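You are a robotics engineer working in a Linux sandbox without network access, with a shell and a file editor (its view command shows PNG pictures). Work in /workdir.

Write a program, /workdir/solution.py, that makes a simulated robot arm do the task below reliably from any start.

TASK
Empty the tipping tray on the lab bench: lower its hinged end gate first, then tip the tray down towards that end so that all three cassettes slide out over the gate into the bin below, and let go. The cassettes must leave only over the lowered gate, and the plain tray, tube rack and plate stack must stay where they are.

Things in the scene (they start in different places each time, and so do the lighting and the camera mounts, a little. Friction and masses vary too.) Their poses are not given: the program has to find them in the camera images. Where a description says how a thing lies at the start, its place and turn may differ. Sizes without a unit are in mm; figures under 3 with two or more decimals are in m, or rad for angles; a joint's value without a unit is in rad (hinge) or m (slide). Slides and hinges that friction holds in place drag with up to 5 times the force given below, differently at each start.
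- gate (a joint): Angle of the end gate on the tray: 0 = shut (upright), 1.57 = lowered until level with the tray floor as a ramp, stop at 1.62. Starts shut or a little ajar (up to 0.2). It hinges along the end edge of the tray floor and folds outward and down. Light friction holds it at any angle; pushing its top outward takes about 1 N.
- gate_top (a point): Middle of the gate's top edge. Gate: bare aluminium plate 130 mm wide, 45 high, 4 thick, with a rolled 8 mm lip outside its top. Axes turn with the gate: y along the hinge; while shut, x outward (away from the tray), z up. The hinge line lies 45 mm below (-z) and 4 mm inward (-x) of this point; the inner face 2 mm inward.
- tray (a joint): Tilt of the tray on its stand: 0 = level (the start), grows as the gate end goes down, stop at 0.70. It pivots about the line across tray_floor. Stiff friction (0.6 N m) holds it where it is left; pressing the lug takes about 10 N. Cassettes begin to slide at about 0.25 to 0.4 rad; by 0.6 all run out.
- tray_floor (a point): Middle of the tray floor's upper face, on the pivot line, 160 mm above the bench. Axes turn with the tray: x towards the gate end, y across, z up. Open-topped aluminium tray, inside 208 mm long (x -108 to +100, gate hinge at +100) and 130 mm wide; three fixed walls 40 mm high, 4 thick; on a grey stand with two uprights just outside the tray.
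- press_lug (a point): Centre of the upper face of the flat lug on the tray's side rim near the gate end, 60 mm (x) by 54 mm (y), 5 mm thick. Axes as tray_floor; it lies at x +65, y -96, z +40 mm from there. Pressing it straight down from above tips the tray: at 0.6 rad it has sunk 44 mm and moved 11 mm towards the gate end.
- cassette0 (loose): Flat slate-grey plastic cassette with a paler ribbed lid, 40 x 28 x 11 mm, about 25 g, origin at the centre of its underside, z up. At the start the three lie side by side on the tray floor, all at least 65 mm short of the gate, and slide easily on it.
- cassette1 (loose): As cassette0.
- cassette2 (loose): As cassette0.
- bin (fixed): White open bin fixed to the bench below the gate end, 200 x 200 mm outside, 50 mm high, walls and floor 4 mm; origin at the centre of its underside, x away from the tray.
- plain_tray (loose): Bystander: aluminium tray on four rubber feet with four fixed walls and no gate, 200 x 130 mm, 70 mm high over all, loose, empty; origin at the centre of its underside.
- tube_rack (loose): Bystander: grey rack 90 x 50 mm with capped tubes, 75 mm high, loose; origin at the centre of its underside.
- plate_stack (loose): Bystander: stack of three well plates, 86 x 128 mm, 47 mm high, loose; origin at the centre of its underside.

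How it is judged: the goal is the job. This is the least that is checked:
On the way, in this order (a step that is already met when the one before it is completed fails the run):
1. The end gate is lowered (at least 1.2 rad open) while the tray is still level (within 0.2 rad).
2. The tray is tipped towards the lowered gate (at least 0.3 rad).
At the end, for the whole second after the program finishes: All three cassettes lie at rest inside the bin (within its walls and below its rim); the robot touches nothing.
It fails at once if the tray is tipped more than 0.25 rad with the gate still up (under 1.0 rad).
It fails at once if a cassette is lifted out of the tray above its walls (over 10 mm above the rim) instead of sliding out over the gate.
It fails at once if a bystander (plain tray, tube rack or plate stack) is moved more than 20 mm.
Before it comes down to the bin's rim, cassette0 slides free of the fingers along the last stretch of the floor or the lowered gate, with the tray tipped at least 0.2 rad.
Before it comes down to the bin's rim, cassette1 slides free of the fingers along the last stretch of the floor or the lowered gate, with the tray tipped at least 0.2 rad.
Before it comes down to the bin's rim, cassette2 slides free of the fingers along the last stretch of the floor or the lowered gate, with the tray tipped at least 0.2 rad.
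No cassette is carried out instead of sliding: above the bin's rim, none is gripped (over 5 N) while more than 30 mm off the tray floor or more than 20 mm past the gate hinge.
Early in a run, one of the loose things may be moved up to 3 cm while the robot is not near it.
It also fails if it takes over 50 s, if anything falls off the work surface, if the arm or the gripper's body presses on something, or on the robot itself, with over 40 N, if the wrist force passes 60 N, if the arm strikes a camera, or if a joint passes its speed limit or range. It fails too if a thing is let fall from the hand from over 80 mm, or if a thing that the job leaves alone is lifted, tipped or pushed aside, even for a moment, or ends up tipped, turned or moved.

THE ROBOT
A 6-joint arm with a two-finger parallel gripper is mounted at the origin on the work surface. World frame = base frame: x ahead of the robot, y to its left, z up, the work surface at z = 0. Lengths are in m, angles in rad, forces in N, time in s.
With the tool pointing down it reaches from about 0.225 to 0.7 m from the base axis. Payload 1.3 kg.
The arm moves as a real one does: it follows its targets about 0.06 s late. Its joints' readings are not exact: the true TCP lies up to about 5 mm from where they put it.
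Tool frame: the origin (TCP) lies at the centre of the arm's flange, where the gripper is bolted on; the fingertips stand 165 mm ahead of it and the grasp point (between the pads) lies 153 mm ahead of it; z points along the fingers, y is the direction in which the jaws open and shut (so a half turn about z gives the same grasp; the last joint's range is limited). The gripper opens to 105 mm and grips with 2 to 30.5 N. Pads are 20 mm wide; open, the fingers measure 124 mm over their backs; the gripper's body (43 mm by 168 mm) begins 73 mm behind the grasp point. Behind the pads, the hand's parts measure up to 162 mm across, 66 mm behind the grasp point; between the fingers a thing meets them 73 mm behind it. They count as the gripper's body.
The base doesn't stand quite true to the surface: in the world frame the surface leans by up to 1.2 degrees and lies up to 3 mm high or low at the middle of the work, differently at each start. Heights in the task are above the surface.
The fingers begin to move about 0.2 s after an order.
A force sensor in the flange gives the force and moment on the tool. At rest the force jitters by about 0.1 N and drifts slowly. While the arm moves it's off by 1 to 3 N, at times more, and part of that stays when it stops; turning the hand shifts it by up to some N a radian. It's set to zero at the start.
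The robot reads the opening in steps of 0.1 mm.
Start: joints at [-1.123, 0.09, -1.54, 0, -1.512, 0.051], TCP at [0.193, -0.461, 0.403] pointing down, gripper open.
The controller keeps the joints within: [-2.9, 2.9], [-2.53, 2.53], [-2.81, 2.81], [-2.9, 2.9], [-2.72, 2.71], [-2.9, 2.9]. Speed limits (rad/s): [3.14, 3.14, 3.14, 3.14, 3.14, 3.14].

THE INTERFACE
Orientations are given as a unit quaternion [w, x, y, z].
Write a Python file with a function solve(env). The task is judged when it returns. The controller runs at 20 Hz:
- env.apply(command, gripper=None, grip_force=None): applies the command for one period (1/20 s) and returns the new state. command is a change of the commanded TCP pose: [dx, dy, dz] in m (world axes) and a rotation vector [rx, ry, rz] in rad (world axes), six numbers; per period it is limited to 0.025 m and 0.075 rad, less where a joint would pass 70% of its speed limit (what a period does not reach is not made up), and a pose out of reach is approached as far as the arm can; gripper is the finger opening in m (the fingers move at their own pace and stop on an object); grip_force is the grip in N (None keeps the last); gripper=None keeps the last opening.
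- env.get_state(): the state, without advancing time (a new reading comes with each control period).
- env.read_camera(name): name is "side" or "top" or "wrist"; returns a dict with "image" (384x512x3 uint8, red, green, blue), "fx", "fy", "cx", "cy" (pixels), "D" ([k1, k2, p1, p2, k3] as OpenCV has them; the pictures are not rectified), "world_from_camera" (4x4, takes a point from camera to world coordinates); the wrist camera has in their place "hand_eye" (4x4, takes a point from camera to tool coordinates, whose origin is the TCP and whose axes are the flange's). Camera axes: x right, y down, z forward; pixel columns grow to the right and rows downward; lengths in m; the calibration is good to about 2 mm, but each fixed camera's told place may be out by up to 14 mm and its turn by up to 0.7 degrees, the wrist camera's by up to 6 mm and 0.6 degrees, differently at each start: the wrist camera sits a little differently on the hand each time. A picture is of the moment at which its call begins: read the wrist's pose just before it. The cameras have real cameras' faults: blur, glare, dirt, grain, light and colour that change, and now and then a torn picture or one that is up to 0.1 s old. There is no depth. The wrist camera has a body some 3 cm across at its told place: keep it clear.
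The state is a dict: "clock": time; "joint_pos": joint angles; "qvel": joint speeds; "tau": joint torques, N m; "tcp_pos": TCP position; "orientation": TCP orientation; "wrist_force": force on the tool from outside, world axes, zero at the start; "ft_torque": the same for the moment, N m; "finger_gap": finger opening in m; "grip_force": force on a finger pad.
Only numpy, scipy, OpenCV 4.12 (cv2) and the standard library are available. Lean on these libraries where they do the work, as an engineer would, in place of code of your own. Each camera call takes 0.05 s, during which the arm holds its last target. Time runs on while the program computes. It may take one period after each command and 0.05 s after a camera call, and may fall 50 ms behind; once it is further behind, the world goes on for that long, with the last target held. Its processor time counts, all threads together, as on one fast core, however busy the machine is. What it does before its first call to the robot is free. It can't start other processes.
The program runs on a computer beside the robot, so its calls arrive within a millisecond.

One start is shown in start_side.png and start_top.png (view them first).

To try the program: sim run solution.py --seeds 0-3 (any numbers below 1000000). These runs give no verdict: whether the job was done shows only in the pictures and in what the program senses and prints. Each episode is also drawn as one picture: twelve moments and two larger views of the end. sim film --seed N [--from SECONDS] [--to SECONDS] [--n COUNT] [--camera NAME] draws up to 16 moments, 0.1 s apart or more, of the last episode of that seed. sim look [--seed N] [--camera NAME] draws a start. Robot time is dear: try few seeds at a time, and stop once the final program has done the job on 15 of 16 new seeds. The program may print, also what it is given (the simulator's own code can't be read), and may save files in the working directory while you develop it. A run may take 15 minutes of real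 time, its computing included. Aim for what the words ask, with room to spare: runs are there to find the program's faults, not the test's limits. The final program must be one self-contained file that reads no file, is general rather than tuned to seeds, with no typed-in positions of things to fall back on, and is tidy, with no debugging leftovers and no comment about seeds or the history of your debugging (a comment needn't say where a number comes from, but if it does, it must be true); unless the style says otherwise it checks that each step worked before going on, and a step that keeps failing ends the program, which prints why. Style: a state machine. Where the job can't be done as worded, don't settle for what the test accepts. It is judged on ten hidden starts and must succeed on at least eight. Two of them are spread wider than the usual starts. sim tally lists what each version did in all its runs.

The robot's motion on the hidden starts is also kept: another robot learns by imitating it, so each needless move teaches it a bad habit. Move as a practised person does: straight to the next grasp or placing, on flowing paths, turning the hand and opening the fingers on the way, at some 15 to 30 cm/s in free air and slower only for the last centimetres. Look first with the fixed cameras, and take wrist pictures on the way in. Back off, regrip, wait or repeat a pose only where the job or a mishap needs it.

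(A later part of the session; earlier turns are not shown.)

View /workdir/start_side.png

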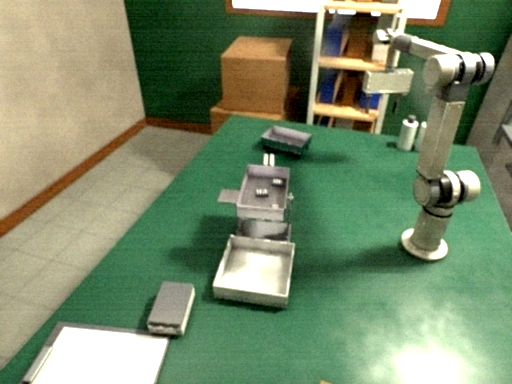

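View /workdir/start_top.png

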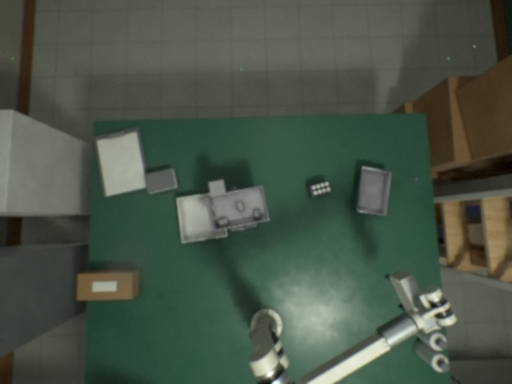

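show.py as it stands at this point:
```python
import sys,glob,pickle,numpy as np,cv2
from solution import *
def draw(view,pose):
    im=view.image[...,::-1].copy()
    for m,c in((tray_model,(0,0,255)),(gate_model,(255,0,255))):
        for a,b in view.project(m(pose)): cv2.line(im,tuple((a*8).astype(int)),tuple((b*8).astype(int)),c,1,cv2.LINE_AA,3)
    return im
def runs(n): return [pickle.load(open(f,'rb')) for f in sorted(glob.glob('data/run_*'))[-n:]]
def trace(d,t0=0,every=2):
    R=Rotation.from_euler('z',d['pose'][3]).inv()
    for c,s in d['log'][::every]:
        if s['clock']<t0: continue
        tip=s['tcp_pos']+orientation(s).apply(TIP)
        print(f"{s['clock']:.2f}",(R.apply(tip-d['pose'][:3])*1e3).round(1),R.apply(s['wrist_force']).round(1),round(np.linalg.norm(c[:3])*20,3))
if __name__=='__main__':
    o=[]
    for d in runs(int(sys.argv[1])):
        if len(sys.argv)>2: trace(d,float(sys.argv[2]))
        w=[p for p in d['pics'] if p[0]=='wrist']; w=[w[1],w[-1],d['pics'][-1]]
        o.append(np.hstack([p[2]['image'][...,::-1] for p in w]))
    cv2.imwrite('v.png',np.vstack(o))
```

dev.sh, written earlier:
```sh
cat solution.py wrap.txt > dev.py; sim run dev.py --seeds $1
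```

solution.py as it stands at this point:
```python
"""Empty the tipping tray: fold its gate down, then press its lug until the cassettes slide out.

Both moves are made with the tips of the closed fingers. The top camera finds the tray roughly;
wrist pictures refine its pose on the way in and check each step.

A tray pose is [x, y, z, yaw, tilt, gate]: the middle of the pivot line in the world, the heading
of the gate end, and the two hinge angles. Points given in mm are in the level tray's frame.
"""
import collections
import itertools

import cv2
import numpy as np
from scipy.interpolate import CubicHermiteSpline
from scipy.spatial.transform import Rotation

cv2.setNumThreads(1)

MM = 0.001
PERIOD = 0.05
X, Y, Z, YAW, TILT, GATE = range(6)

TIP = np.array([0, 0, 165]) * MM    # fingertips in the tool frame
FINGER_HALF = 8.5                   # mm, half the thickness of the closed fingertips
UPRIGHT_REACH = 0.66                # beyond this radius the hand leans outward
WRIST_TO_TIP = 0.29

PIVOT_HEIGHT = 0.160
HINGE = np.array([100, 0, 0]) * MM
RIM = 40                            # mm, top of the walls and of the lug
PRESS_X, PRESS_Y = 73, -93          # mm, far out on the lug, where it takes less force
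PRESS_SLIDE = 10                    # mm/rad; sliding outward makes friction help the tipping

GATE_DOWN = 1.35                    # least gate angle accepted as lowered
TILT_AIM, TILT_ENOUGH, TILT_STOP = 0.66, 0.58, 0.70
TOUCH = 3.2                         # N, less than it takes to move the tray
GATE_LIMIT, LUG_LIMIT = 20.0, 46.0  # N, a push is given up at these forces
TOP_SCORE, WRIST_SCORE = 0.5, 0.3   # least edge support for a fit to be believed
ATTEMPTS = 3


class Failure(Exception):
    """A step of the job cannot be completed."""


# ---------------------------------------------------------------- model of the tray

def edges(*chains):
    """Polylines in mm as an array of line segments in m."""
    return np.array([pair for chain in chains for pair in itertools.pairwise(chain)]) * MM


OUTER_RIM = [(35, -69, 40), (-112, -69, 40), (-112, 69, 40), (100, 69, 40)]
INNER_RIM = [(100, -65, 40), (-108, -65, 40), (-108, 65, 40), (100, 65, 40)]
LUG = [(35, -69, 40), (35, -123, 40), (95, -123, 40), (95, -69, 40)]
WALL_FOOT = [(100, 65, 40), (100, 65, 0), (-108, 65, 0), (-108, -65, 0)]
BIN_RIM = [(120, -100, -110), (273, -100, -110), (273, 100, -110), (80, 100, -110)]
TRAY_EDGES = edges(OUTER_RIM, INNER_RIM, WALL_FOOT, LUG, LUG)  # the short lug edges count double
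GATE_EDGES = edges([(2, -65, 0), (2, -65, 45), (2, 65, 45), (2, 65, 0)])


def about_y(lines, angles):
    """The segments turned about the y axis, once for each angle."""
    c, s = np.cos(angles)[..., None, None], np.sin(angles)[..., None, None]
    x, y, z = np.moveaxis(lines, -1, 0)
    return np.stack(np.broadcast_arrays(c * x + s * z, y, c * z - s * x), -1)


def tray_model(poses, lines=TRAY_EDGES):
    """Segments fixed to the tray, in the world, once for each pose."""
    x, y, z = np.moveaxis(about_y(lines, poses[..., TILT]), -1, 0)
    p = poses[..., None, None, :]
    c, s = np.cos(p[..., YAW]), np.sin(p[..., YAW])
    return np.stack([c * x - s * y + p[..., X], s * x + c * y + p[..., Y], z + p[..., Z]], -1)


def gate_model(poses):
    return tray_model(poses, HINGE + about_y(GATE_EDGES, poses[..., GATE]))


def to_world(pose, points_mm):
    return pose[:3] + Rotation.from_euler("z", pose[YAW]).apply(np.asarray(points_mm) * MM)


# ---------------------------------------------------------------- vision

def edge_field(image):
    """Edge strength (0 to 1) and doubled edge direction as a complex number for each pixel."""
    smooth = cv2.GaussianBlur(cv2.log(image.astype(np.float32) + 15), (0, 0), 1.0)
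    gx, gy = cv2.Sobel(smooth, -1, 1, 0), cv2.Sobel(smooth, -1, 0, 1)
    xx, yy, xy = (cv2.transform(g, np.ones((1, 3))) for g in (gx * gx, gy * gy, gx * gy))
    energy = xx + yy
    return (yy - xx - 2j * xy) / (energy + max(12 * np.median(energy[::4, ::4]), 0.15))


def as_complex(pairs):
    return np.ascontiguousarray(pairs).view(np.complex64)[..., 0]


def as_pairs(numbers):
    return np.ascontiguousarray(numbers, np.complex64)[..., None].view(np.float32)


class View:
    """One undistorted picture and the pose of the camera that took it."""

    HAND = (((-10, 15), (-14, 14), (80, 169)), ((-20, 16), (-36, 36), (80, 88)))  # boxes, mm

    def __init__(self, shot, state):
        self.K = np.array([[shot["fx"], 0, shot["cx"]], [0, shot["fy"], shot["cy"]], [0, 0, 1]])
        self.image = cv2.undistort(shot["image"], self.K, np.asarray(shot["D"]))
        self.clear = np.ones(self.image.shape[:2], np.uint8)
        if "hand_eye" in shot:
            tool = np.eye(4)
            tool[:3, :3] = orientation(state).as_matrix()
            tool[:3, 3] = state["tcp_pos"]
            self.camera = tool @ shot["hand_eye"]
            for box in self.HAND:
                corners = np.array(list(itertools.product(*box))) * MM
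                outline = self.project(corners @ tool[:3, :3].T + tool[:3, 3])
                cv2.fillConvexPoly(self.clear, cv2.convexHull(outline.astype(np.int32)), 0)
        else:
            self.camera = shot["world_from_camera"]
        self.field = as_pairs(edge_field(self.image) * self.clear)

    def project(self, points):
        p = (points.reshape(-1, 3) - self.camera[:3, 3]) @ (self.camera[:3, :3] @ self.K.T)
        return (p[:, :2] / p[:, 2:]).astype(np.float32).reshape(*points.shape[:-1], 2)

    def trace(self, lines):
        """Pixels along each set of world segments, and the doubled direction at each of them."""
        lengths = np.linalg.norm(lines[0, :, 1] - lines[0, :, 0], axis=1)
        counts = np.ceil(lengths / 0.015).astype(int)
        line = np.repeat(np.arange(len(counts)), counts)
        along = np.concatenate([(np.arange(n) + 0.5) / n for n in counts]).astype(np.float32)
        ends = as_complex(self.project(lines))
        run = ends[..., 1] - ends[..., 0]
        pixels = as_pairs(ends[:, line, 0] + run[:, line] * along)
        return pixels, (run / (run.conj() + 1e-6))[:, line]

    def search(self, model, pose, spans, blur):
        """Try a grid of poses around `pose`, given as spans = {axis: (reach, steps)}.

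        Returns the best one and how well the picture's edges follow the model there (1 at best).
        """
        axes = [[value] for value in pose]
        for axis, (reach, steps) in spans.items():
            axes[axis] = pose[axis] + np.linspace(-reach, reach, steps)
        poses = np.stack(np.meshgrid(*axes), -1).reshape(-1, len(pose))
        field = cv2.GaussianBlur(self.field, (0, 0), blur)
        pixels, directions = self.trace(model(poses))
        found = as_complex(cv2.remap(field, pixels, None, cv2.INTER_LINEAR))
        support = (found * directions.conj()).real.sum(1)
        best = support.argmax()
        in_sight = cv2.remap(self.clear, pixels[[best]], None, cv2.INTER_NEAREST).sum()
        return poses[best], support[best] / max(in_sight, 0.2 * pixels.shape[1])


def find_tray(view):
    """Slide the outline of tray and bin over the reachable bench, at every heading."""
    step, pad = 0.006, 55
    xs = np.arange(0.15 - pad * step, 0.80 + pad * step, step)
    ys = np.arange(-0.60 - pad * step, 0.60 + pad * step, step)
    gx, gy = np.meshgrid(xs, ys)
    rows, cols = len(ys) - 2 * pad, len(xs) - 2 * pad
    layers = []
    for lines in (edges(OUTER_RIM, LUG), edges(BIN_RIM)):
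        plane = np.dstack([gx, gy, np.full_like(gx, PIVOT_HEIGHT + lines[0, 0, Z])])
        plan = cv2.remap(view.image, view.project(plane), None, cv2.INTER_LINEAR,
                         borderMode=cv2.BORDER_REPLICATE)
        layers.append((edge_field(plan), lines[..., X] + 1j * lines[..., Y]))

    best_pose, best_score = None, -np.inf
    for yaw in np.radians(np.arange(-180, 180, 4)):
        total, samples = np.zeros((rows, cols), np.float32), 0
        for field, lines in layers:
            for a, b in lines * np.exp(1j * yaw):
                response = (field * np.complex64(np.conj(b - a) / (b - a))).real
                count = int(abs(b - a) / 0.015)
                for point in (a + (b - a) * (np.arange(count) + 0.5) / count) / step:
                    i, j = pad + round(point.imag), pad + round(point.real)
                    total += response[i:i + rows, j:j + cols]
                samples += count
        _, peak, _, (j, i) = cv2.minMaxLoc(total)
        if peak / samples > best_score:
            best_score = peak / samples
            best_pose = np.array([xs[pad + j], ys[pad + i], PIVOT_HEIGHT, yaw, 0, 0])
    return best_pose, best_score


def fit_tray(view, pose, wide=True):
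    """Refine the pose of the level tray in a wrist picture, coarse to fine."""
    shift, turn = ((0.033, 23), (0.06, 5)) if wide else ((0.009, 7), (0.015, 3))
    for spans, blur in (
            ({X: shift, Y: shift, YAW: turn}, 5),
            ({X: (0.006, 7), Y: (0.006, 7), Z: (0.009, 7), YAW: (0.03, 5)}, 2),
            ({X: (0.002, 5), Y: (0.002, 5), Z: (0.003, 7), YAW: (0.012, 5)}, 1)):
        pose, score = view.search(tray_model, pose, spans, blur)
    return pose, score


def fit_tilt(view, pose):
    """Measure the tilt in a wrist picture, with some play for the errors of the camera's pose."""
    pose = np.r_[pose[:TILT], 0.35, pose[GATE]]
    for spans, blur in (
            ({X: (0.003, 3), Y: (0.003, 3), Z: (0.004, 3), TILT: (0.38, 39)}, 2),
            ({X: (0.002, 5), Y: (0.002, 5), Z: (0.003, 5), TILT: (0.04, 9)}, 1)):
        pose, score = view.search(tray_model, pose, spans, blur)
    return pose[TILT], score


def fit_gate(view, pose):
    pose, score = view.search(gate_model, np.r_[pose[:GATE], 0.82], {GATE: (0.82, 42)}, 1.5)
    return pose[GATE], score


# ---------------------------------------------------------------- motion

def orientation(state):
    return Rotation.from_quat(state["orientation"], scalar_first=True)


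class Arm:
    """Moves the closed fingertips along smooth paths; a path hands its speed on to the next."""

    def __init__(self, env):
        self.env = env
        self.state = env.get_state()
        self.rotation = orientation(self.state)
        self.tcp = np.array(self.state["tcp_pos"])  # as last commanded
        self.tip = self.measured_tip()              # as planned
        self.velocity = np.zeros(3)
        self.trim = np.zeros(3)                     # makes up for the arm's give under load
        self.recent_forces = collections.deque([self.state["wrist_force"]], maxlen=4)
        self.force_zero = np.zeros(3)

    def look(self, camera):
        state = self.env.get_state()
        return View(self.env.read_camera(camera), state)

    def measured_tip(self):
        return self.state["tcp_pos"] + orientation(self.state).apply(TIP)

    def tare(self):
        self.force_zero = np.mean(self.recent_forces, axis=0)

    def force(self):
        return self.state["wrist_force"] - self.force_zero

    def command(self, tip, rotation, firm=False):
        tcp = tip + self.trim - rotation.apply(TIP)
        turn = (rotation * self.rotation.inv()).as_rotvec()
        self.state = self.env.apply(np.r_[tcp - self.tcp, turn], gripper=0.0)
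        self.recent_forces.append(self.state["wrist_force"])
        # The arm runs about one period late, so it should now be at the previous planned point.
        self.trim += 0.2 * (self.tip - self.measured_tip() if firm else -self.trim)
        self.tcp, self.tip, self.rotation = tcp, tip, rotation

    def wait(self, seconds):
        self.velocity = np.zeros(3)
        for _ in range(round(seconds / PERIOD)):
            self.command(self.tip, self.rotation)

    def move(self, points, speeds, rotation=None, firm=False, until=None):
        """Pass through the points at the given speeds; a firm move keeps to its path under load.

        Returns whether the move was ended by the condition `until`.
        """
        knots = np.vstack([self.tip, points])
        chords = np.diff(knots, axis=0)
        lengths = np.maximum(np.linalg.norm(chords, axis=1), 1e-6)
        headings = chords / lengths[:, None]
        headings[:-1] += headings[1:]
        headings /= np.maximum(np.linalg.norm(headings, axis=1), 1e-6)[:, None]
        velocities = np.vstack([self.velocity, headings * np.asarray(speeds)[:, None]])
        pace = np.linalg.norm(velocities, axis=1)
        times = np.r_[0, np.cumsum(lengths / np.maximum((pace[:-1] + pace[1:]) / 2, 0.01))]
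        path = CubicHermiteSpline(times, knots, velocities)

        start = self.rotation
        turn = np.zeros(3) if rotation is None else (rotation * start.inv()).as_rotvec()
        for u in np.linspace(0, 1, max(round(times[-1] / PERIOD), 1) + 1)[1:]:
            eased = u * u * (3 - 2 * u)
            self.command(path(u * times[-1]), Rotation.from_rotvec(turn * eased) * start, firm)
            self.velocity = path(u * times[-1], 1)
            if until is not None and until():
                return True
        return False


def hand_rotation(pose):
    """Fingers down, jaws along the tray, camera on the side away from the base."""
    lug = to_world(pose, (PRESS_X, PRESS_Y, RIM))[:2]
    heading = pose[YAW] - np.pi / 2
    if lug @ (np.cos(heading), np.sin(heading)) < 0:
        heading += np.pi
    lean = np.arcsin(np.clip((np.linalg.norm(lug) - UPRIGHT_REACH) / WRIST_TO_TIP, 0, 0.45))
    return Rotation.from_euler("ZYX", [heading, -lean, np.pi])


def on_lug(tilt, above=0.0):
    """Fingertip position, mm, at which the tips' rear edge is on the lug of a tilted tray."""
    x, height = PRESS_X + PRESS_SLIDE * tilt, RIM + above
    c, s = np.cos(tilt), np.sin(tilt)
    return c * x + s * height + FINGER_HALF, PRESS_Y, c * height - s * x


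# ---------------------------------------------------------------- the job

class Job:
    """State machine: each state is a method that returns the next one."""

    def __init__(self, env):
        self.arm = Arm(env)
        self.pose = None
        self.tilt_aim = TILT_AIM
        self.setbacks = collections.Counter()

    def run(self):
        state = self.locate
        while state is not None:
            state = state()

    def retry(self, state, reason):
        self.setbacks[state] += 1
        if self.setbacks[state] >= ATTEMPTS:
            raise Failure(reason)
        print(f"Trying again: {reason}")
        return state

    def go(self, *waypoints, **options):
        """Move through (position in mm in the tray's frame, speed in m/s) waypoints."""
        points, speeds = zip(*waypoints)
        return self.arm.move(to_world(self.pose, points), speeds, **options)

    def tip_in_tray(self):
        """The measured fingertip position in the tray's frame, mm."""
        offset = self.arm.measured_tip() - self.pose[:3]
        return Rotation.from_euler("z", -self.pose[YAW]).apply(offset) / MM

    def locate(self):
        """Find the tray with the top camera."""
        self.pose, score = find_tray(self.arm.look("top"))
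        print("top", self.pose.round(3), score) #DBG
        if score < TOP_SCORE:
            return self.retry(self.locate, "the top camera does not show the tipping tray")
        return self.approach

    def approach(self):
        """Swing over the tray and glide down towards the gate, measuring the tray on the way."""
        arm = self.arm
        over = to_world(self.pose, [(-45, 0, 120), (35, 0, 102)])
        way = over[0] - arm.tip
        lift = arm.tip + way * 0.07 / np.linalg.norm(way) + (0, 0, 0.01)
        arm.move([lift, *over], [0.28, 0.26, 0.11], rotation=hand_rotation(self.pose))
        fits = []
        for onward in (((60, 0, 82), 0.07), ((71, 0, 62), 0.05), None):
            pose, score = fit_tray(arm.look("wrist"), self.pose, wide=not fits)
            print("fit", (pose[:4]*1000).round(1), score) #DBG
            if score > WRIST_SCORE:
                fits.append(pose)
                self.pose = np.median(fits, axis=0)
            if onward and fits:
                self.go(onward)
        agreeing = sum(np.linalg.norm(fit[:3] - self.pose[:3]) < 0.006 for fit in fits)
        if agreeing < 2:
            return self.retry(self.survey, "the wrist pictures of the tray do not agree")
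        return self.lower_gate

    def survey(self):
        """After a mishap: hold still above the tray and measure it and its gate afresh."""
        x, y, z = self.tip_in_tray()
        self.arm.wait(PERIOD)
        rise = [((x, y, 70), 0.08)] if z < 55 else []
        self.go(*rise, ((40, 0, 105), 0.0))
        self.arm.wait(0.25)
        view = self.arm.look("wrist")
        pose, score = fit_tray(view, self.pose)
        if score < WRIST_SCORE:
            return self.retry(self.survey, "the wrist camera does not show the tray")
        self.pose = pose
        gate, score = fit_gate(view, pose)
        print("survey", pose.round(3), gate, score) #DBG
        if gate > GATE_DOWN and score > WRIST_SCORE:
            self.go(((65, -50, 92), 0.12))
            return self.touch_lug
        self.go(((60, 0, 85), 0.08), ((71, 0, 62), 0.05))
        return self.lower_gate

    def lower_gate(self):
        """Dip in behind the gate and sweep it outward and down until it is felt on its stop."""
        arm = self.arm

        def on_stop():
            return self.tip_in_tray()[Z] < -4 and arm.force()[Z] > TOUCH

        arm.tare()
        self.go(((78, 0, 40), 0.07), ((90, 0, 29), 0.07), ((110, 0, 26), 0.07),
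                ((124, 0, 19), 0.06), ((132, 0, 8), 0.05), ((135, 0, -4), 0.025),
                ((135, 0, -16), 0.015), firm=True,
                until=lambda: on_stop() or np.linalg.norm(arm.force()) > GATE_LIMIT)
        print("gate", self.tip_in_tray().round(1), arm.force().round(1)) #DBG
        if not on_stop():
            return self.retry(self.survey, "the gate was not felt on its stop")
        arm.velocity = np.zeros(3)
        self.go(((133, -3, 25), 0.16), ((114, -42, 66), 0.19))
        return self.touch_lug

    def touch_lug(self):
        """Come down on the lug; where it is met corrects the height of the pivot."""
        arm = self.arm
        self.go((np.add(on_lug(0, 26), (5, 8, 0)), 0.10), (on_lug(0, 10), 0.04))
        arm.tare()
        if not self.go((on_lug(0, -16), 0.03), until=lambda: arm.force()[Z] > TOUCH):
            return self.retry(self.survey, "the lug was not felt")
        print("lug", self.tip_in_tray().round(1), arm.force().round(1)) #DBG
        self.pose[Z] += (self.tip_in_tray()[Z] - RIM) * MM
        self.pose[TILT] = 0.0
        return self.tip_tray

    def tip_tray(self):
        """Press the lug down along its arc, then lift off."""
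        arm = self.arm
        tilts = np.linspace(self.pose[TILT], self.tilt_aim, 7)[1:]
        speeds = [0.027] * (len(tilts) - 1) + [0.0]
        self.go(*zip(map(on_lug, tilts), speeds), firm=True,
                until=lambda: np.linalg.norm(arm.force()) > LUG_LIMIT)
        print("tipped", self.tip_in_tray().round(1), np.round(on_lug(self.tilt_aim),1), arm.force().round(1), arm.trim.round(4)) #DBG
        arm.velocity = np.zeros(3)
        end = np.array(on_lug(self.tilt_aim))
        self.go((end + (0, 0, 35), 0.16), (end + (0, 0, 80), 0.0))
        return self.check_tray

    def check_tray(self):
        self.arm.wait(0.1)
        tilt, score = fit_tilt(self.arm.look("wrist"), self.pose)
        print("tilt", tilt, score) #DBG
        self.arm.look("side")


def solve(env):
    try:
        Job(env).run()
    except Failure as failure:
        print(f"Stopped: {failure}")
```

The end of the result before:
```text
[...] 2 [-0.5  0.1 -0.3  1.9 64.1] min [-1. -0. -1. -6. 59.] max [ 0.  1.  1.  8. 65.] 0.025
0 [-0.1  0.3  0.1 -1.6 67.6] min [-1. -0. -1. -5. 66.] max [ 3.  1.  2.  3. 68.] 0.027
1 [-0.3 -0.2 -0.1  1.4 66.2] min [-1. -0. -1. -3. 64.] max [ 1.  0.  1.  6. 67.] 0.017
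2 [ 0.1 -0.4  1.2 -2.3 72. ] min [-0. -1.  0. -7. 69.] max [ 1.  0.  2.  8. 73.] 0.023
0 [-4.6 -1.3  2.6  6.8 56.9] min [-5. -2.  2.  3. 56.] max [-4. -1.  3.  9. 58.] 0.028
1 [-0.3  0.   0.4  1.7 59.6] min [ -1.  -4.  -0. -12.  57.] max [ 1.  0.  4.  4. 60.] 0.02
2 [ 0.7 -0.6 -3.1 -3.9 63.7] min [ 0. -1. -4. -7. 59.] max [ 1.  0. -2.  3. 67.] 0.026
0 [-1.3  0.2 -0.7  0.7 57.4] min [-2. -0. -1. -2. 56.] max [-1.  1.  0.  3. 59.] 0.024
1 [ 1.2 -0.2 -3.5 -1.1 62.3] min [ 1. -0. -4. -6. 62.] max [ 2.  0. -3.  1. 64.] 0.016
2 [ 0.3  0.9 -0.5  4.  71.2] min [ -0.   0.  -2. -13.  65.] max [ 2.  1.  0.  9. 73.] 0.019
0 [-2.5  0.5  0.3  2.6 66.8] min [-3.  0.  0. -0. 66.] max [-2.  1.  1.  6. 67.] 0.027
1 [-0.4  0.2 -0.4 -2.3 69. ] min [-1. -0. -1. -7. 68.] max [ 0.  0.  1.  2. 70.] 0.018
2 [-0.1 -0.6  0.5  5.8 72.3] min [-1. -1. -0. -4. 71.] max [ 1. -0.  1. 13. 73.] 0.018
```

```bash
cd /workdir; python3 - <<'E'
s=open('solution.py').read()
a=s.index('    def survey(self):'); b=s.index('    def lower_gate')
s=s[:a]+'''    def back_off(self):
        """After a mishap: rise clear and come to rest where the whole tray is in view."""
        x, y, z = self.tip_in_tray()
        self.arm.wait(PERIOD)
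        if z < 85:
            self.go(((x, y, max(z + 12, 65)), 0.12), ((40, 0, 105), 0.0))
        return self.survey

    def survey(self):
        """Measure tray and gate afresh in a still picture, and take up the job from there."""
        self.arm.wait(0.25)
        view = self.arm.look("wrist")
        pose, score = fit_tray(view, self.pose)
        if score < WRIST_SCORE:
            return self.retry(self.survey, "the wrist camera does not show the tray")
        self.pose = pose
        gate, score = fit_gate(view, pose)
        print("survey", pose.round(3), gate, score) #DBG
        if gate > GATE_DOWN and score > WRIST_SCORE:
            self.go(((60, -40, 90), 0.14))
            return self.touch_lug
        self.go(((60, 0, 85), 0.10), ((71, 0, 62), 0.07))
        return self.lower_gate

'''+s[b:]
s=s.replace('self.retry(self.survey, "the wrist pictures','self.retry(self.back_off, "the wrist pictures').replace('self.retry(self.survey, "the gate','self.retry(self.back_off, "the gate').replace('self.retry(self.survey, "the lug','self.retry(self.back_off, "the lug')
s=s.replace('''        self.setbacks[state] += 1
        if self.setbacks[state] >= ATTEMPTS:''','''        self.setbacks[reason] += 1
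        if self.setbacks[reason] >= ATTEMPTS:''')
s=s.replace('''((124, 0, 19), 0.06), ((132, 0, 8), 0.05), ((135, 0, -4), 0.025),
                ((135, 0, -16), 0.015)''','''((126, 0, 20), 0.06), ((134, 0, 9), 0.05), ((136, 0, -3), 0.025),
                ((136, 0, -16), 0.015)''').replace('[Z] < -4 and','[Z] < -3 and')
s=s.replace('self.go(((133, -3, 25), 0.16), ((114, -42, 66), 0.19))','self.go(((134, -4, 24), 0.16), ((115, -42, 60), 0.19))').replace('on_lug(0, 26)','on_lug(0, 24)')
s=s.replace('TILT_STOP = 0.66, 0.58','TILT_STOP = 0.65, 0.58').replace('WRIST_SCORE = 0.5, 0.3 ','WRIST_SCORE = 0.5, 0.35')
open('solution.py','w').write(s)
w=open('wrap.txt').read()
w=w.replace("s.log.append((np.array(c),r)); return r","""s.log.append((np.array(c),r))
            j=s.job
            if EXTRA and j.pose is not None and len(s.pics)==4 and r['clock']>6:
                x,y,z=j.tip_in_tray()
                if y<-80 and z<20: s.read_camera('side')
            return r""").replace("_solve = solve","_solve = solve\nEXTRA = True")
open('wrap.txt','w').write(w)
E
sh dev.sh 6-11; python3 show.py 6
```

View /workdir/v.png

```text
seed 6: ran (12.35 s)
  peaks (forces smoothed over 0.04 s; joint_speed as a share of its limit): {'wrist_N': 15.04, 'joint_speed': 0.21}
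  printed:
    top [ 0.504 -0.078  0.16   1.536  0.     0.   ] 0.7577882565950093
    fit [ 507.   -81.   166.  1505.9] 0.5623630947536893
    fit [ 508.   -78.   167.  1499.9] 0.5714998722076416
    fit [ 507.5  -77.5  165.5 1499.9] 0.6273302350725446
    gate [135.3   0.3  -9. ] [-2.8 -0.6  3.8]
    lug [ 80.1 -94.5  31.5] [-1.8  0.9  7.8]
    tipped [ 97.4 -92.4 -16.8] [ 96.  -93.  -16.3] [-0.2  4.  11. ] [-0.0044 -0.0016 -0.0094]
    tilt 0.63 0.5966078607659591
seed 7: ran (12.75 s, 0.05 s of it while the program computed)
  peaks (forces smoothed over 0.04 s; joint_speed as a share of its limit): {'wrist_N': 13.21, 'joint_speed': 0.21}
  printed:
    top [0.546 0.126 0.16  1.396 0.    0.   ] 0.7656787030108563
    fit [ 543.   126.   162.  1420.3] 0.6706849544420155
    fit [ 544.   128.   162.  1420.3] 0.7216372056440874
    fit [ 544.5  129.   161.  1411.3] 0.726797358194987
    gate [135.4   0.4  -4.6] [-1.5 -0.   5.7]
    lug [ 80.3 -95.6  38.1] [-2.9  0.6 11.6]
    tipped [ 97.2 -92.  -16.9] [ 96.  -93.  -16.3] [-0.6  4.2  9.3] [-0.0039 -0.003  -0.0106]
    tilt 0.63 0.7899982664320204
seed 8: ran (12.89 s, 0.14 s of it while the program computed)
  peaks (forces smoothed over 0.04 s; joint_speed as a share of its limit): {'wrist_N': 15.2, 'joint_speed': 0.21}
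  printed:
    top [0.522 0.108 0.16  1.745 0.    0.   ] 0.8127469514545641
    fit [ 523.   117.   160.  1739.3] 0.5813842474245557
    fit [ 522.   122.   157.  1730.3] 0.62359902916885
    fit [ 522.5  121.5  157.5 1731.8] 0.7505794252668109
    gate [135.2   0.7  -5.2] [-3.  -3.3  7.5]
    lug [ 80.5 -95.1  37.1] [-2.7  0.3 11.7]
    tipped [ 97.3 -92.6 -16.6] [ 96.  -93.  -16.3] [-0.6  3.5 10.8] [-0.0034 -0.003  -0.0087]
    tilt 0.63 0.6371465984143709
seed 9: ran (12.37 s, 0.17 s of it while the program computed)
  peaks (forces smoothed over 0.04 s; joint_speed as a share of its limit): {'wrist_N': 16.8, 'joint_speed': 0.22}
  printed:
    top [ 0.504 -0.06   0.16   1.745  0.     0.   ] 0.7336583388479132
    fit [ 499.   -71.   160.  1739.3] 0.5654403898451064
    fit [ 499.   -69.   161.  1739.3] 0.6500827244349888
    fit [ 498.   -70.   160.5 1748.3] 0.6387336095174153
    gate [ 1.358e+02  1.000e-01 -6.700e+00] [-1.9 -1.   6.2]
    lug [ 80.2 -95.   34.8] [-3.1  0.6 11.3]
    tipped [ 97.  -92.7 -16.8] [ 96.  -93.  -16.3] [-1.9  3.7 11.2] [-0.004  -0.002  -0.0085]
    tilt 0.67 0.7850414997822529
seed 10: ran (12.63 s, 0.08 s of it while the program computed)
  peaks (forces smoothed over 0.04 s; joint_speed as a share of its limit): {'wrist_N': 13.23, 'joint_speed': 0.21}
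  printed:
    top [0.6   0.036 0.16  1.326 0.    0.   ] 0.7430220764952821
    fit [ 602.    32.   155.  1371.5] 0.6799199884588069
    fit [ 603.    35.   154.  1365.5] 0.6749965060840953
    fit [ 602.5   35.5  152.5 1365.5] 0.7017712448582505
    gate [135.6  -0.7  -3.1] [-1.9 -1.   7.2]
    lug [ 80.3 -95.6  39.2] [-1.1  0.3  5. ]
    tipped [ 96.8 -92.4 -16.8] [ 96.  -93.  -16.3] [-1.   3.7 10.1] [-0.0046 -0.0027 -0.0113]
    tilt 0.61 0.7390100254732019
seed 11: ran (12.07 s, 0.07 s of it while the program computed)
  peaks (forces smoothed over 0.04 s; joint_speed as a share of its limit): {'wrist_N': 15.81, 'joint_speed': 0.21}
  printed:
    top [ 0.456 -0.018  0.16   1.326  0.     0.   ] 0.6900682820902242
    fit [ 464.   -19.   154.  1293.5] 0.622050570458481
    fit [ 465.   -16.   154.  1287.5] 0.6597182038542512
    fit [ 465.5  -15.5  153.  1287.5] 0.7312736511230469
    gate [135.9   1.   -3.8] [ 0.2 -0.7  4.6]
    lug [ 80.5 -95.3  39.3] [-3.3  0.6 11.4]
    tipped [ 96.8 -91.8 -17.3] [ 96.  -93.  -16.3] [ 0.2  4.1 11.1] [-0.0043 -0.0016 -0.0081]
    tilt 0.69 0.7674363788805509
seed 6 drawn, picture: /workdir/pics/film_18_6.png
seed 7 drawn, picture: /workdir/pics/film_18_7.png
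seed 8 drawn, picture: /workdir/pics/film_18_8.png
seed 9 drawn, picture: /workdir/pics/film_18_9.png
seed 10 drawn, picture: /workdir/pics/film_18_10.png
seed 11 drawn, picture: /workdir/pics/film_18_11.png
6 run
```

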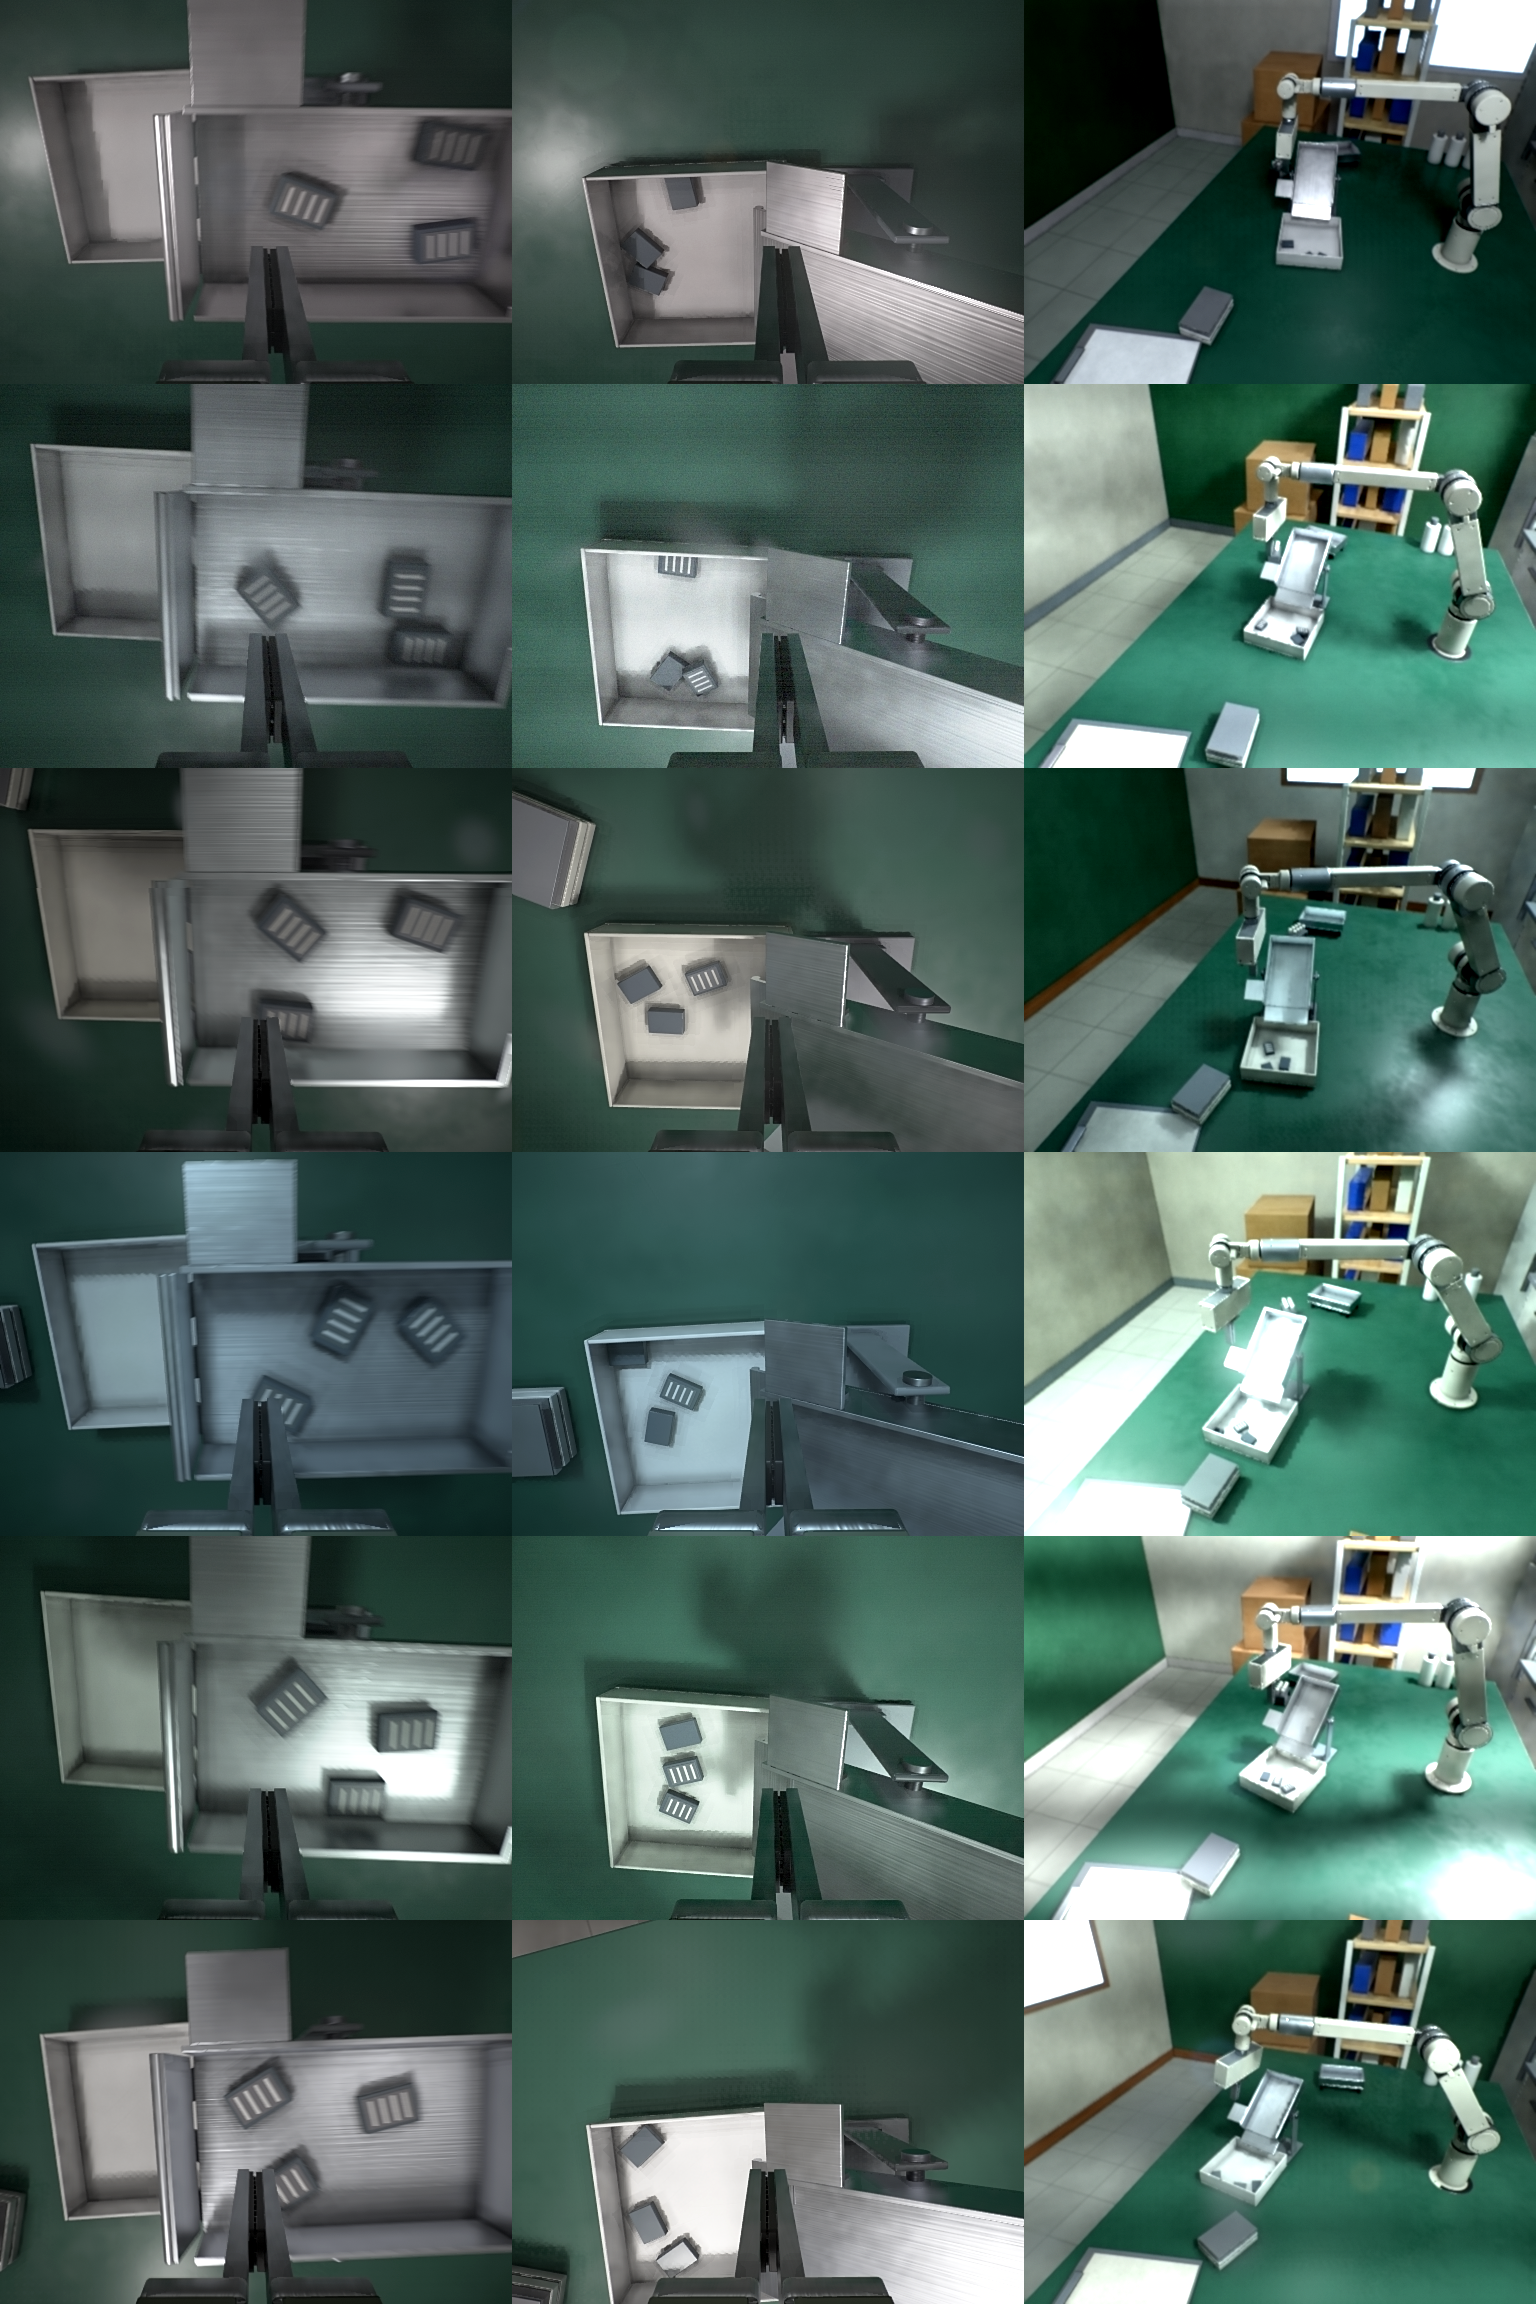

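```bash
cd /workdir; python3 - <<'E'
s=open('solution.py').read()
s=s.replace('''# ---------------------------------------------------------------- motion''','''def cassette_on_floor(view, pose):
    """Whether a fixed camera shows a cassette on the plain floor of the tray or its gate."""
    for spans, blur in (({X: (0.03, 13), Y: (0.03, 13), Z: (0.01, 3)}, 1.5),
                        ({X: (0.004, 5), Y: (0.004, 5), Z: (0.004, 5)}, 0.7)):
        pose, score = view.search(tray_model, pose, spans, blur)
    x, y = np.meshgrid(np.arange(-100, 136, 2.5), np.arange(-57.5, 58, 2.5))
    floor = tray_model(pose, np.dstack([x, y, np.zeros_like(x)]) * MM)
    plan = cv2.remap(view.image, view.project(floor), None, cv2.INTER_LINEAR)

    # Leave out the strip that the nearer side wall hides.
    axes = Rotation.from_euler("ZY", pose[[YAW, TILT]])
    _, across, up = axes.inv().apply(view.camera[:3, 3] - pose[:3])
    in_sight = np.abs(y + RIM * across / up) < 58

    # Shadows and the hinge make straight edges; only a cassette makes edges in all directions.
    shade = np.log(cv2.cvtColor(plan, cv2.COLOR_RGB2GRAY).astype(np.float32) + 15)
    corners = cv2.cornerMinEigenVal(cv2.GaussianBlur(shade, (0, 0), 0.8), 9)
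    inside = cv2.erode(in_sight.astype(np.uint8), np.ones((9, 9), np.uint8), borderValue=0)
    return np.sqrt(np.abs(corners[inside > 0]).max(initial=0)), plan, score, np.sqrt(abs(corners))*inside #DBG


# ---------------------------------------------------------------- motion''')
open('solution.py','w').write(s)
E
cat > t4.py <<'E'
from show import *
o=[]
for d in runs(int(sys.argv[1])):
    S=[p for p in d['pics'] if p[0]=='side'];W=[p for p in d['pics'] if p[0]=='wrist'][-1]
    t,_=fit_tilt(View(W[2],W[1]),d['pose']);row=[];out=[]
    for k,(n,s,sh,pose) in enumerate(S):
        p=d['pose'].copy();p[TILT]=.25 if (len(S)==3 and k==0) else t
        v,plan,sc,c=cassette_on_floor(View(sh,s),p);out+=[f"{v:.4f} ({sc:.2f})"]
        row.append(cv2.resize(np.hstack([plan[...,::-1],cv2.cvtColor((c*5000).clip(0,255).astype(np.uint8),cv2.COLOR_GRAY2BGR)]),None,fx=2.5,fy=2.5))
    if len(row)==2: row.insert(0,row[0]*0);out.insert(0,' '*13)
    if len(row)==3:o.append(np.hstack(row))
    print(*out)
cv2.imwrite('v.png',np.vstack(o))
E
python3 t4.py 12
```

View /workdir/v.png

```text
              0.0234 (0.71) 0.0290 (0.71)
              0.0534 (0.72) 0.0698 (0.73)
              0.0765 (0.79) 0.0754 (0.79)
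              0.0261 (0.74) 0.0267 (0.74)
              0.0097 (0.68) 0.0104 (0.68)
              0.1617 (0.67) 0.1455 (0.66)
0.2143 (0.67) 0.0307 (0.78) 0.0307 (0.78)
0.1795 (0.52) 0.0911 (0.66) 0.0815 (0.66)
0.2121 (0.62) 0.0264 (0.73) 0.0505 (0.73)
0.1189 (0.52) 0.0502 (0.59) 0.0494 (0.61)
0.1324 (0.46) 0.0432 (0.60) 0.0471 (0.60)
0.1669 (0.61) 0.0993 (0.70) 0.0888 (0.71)
```

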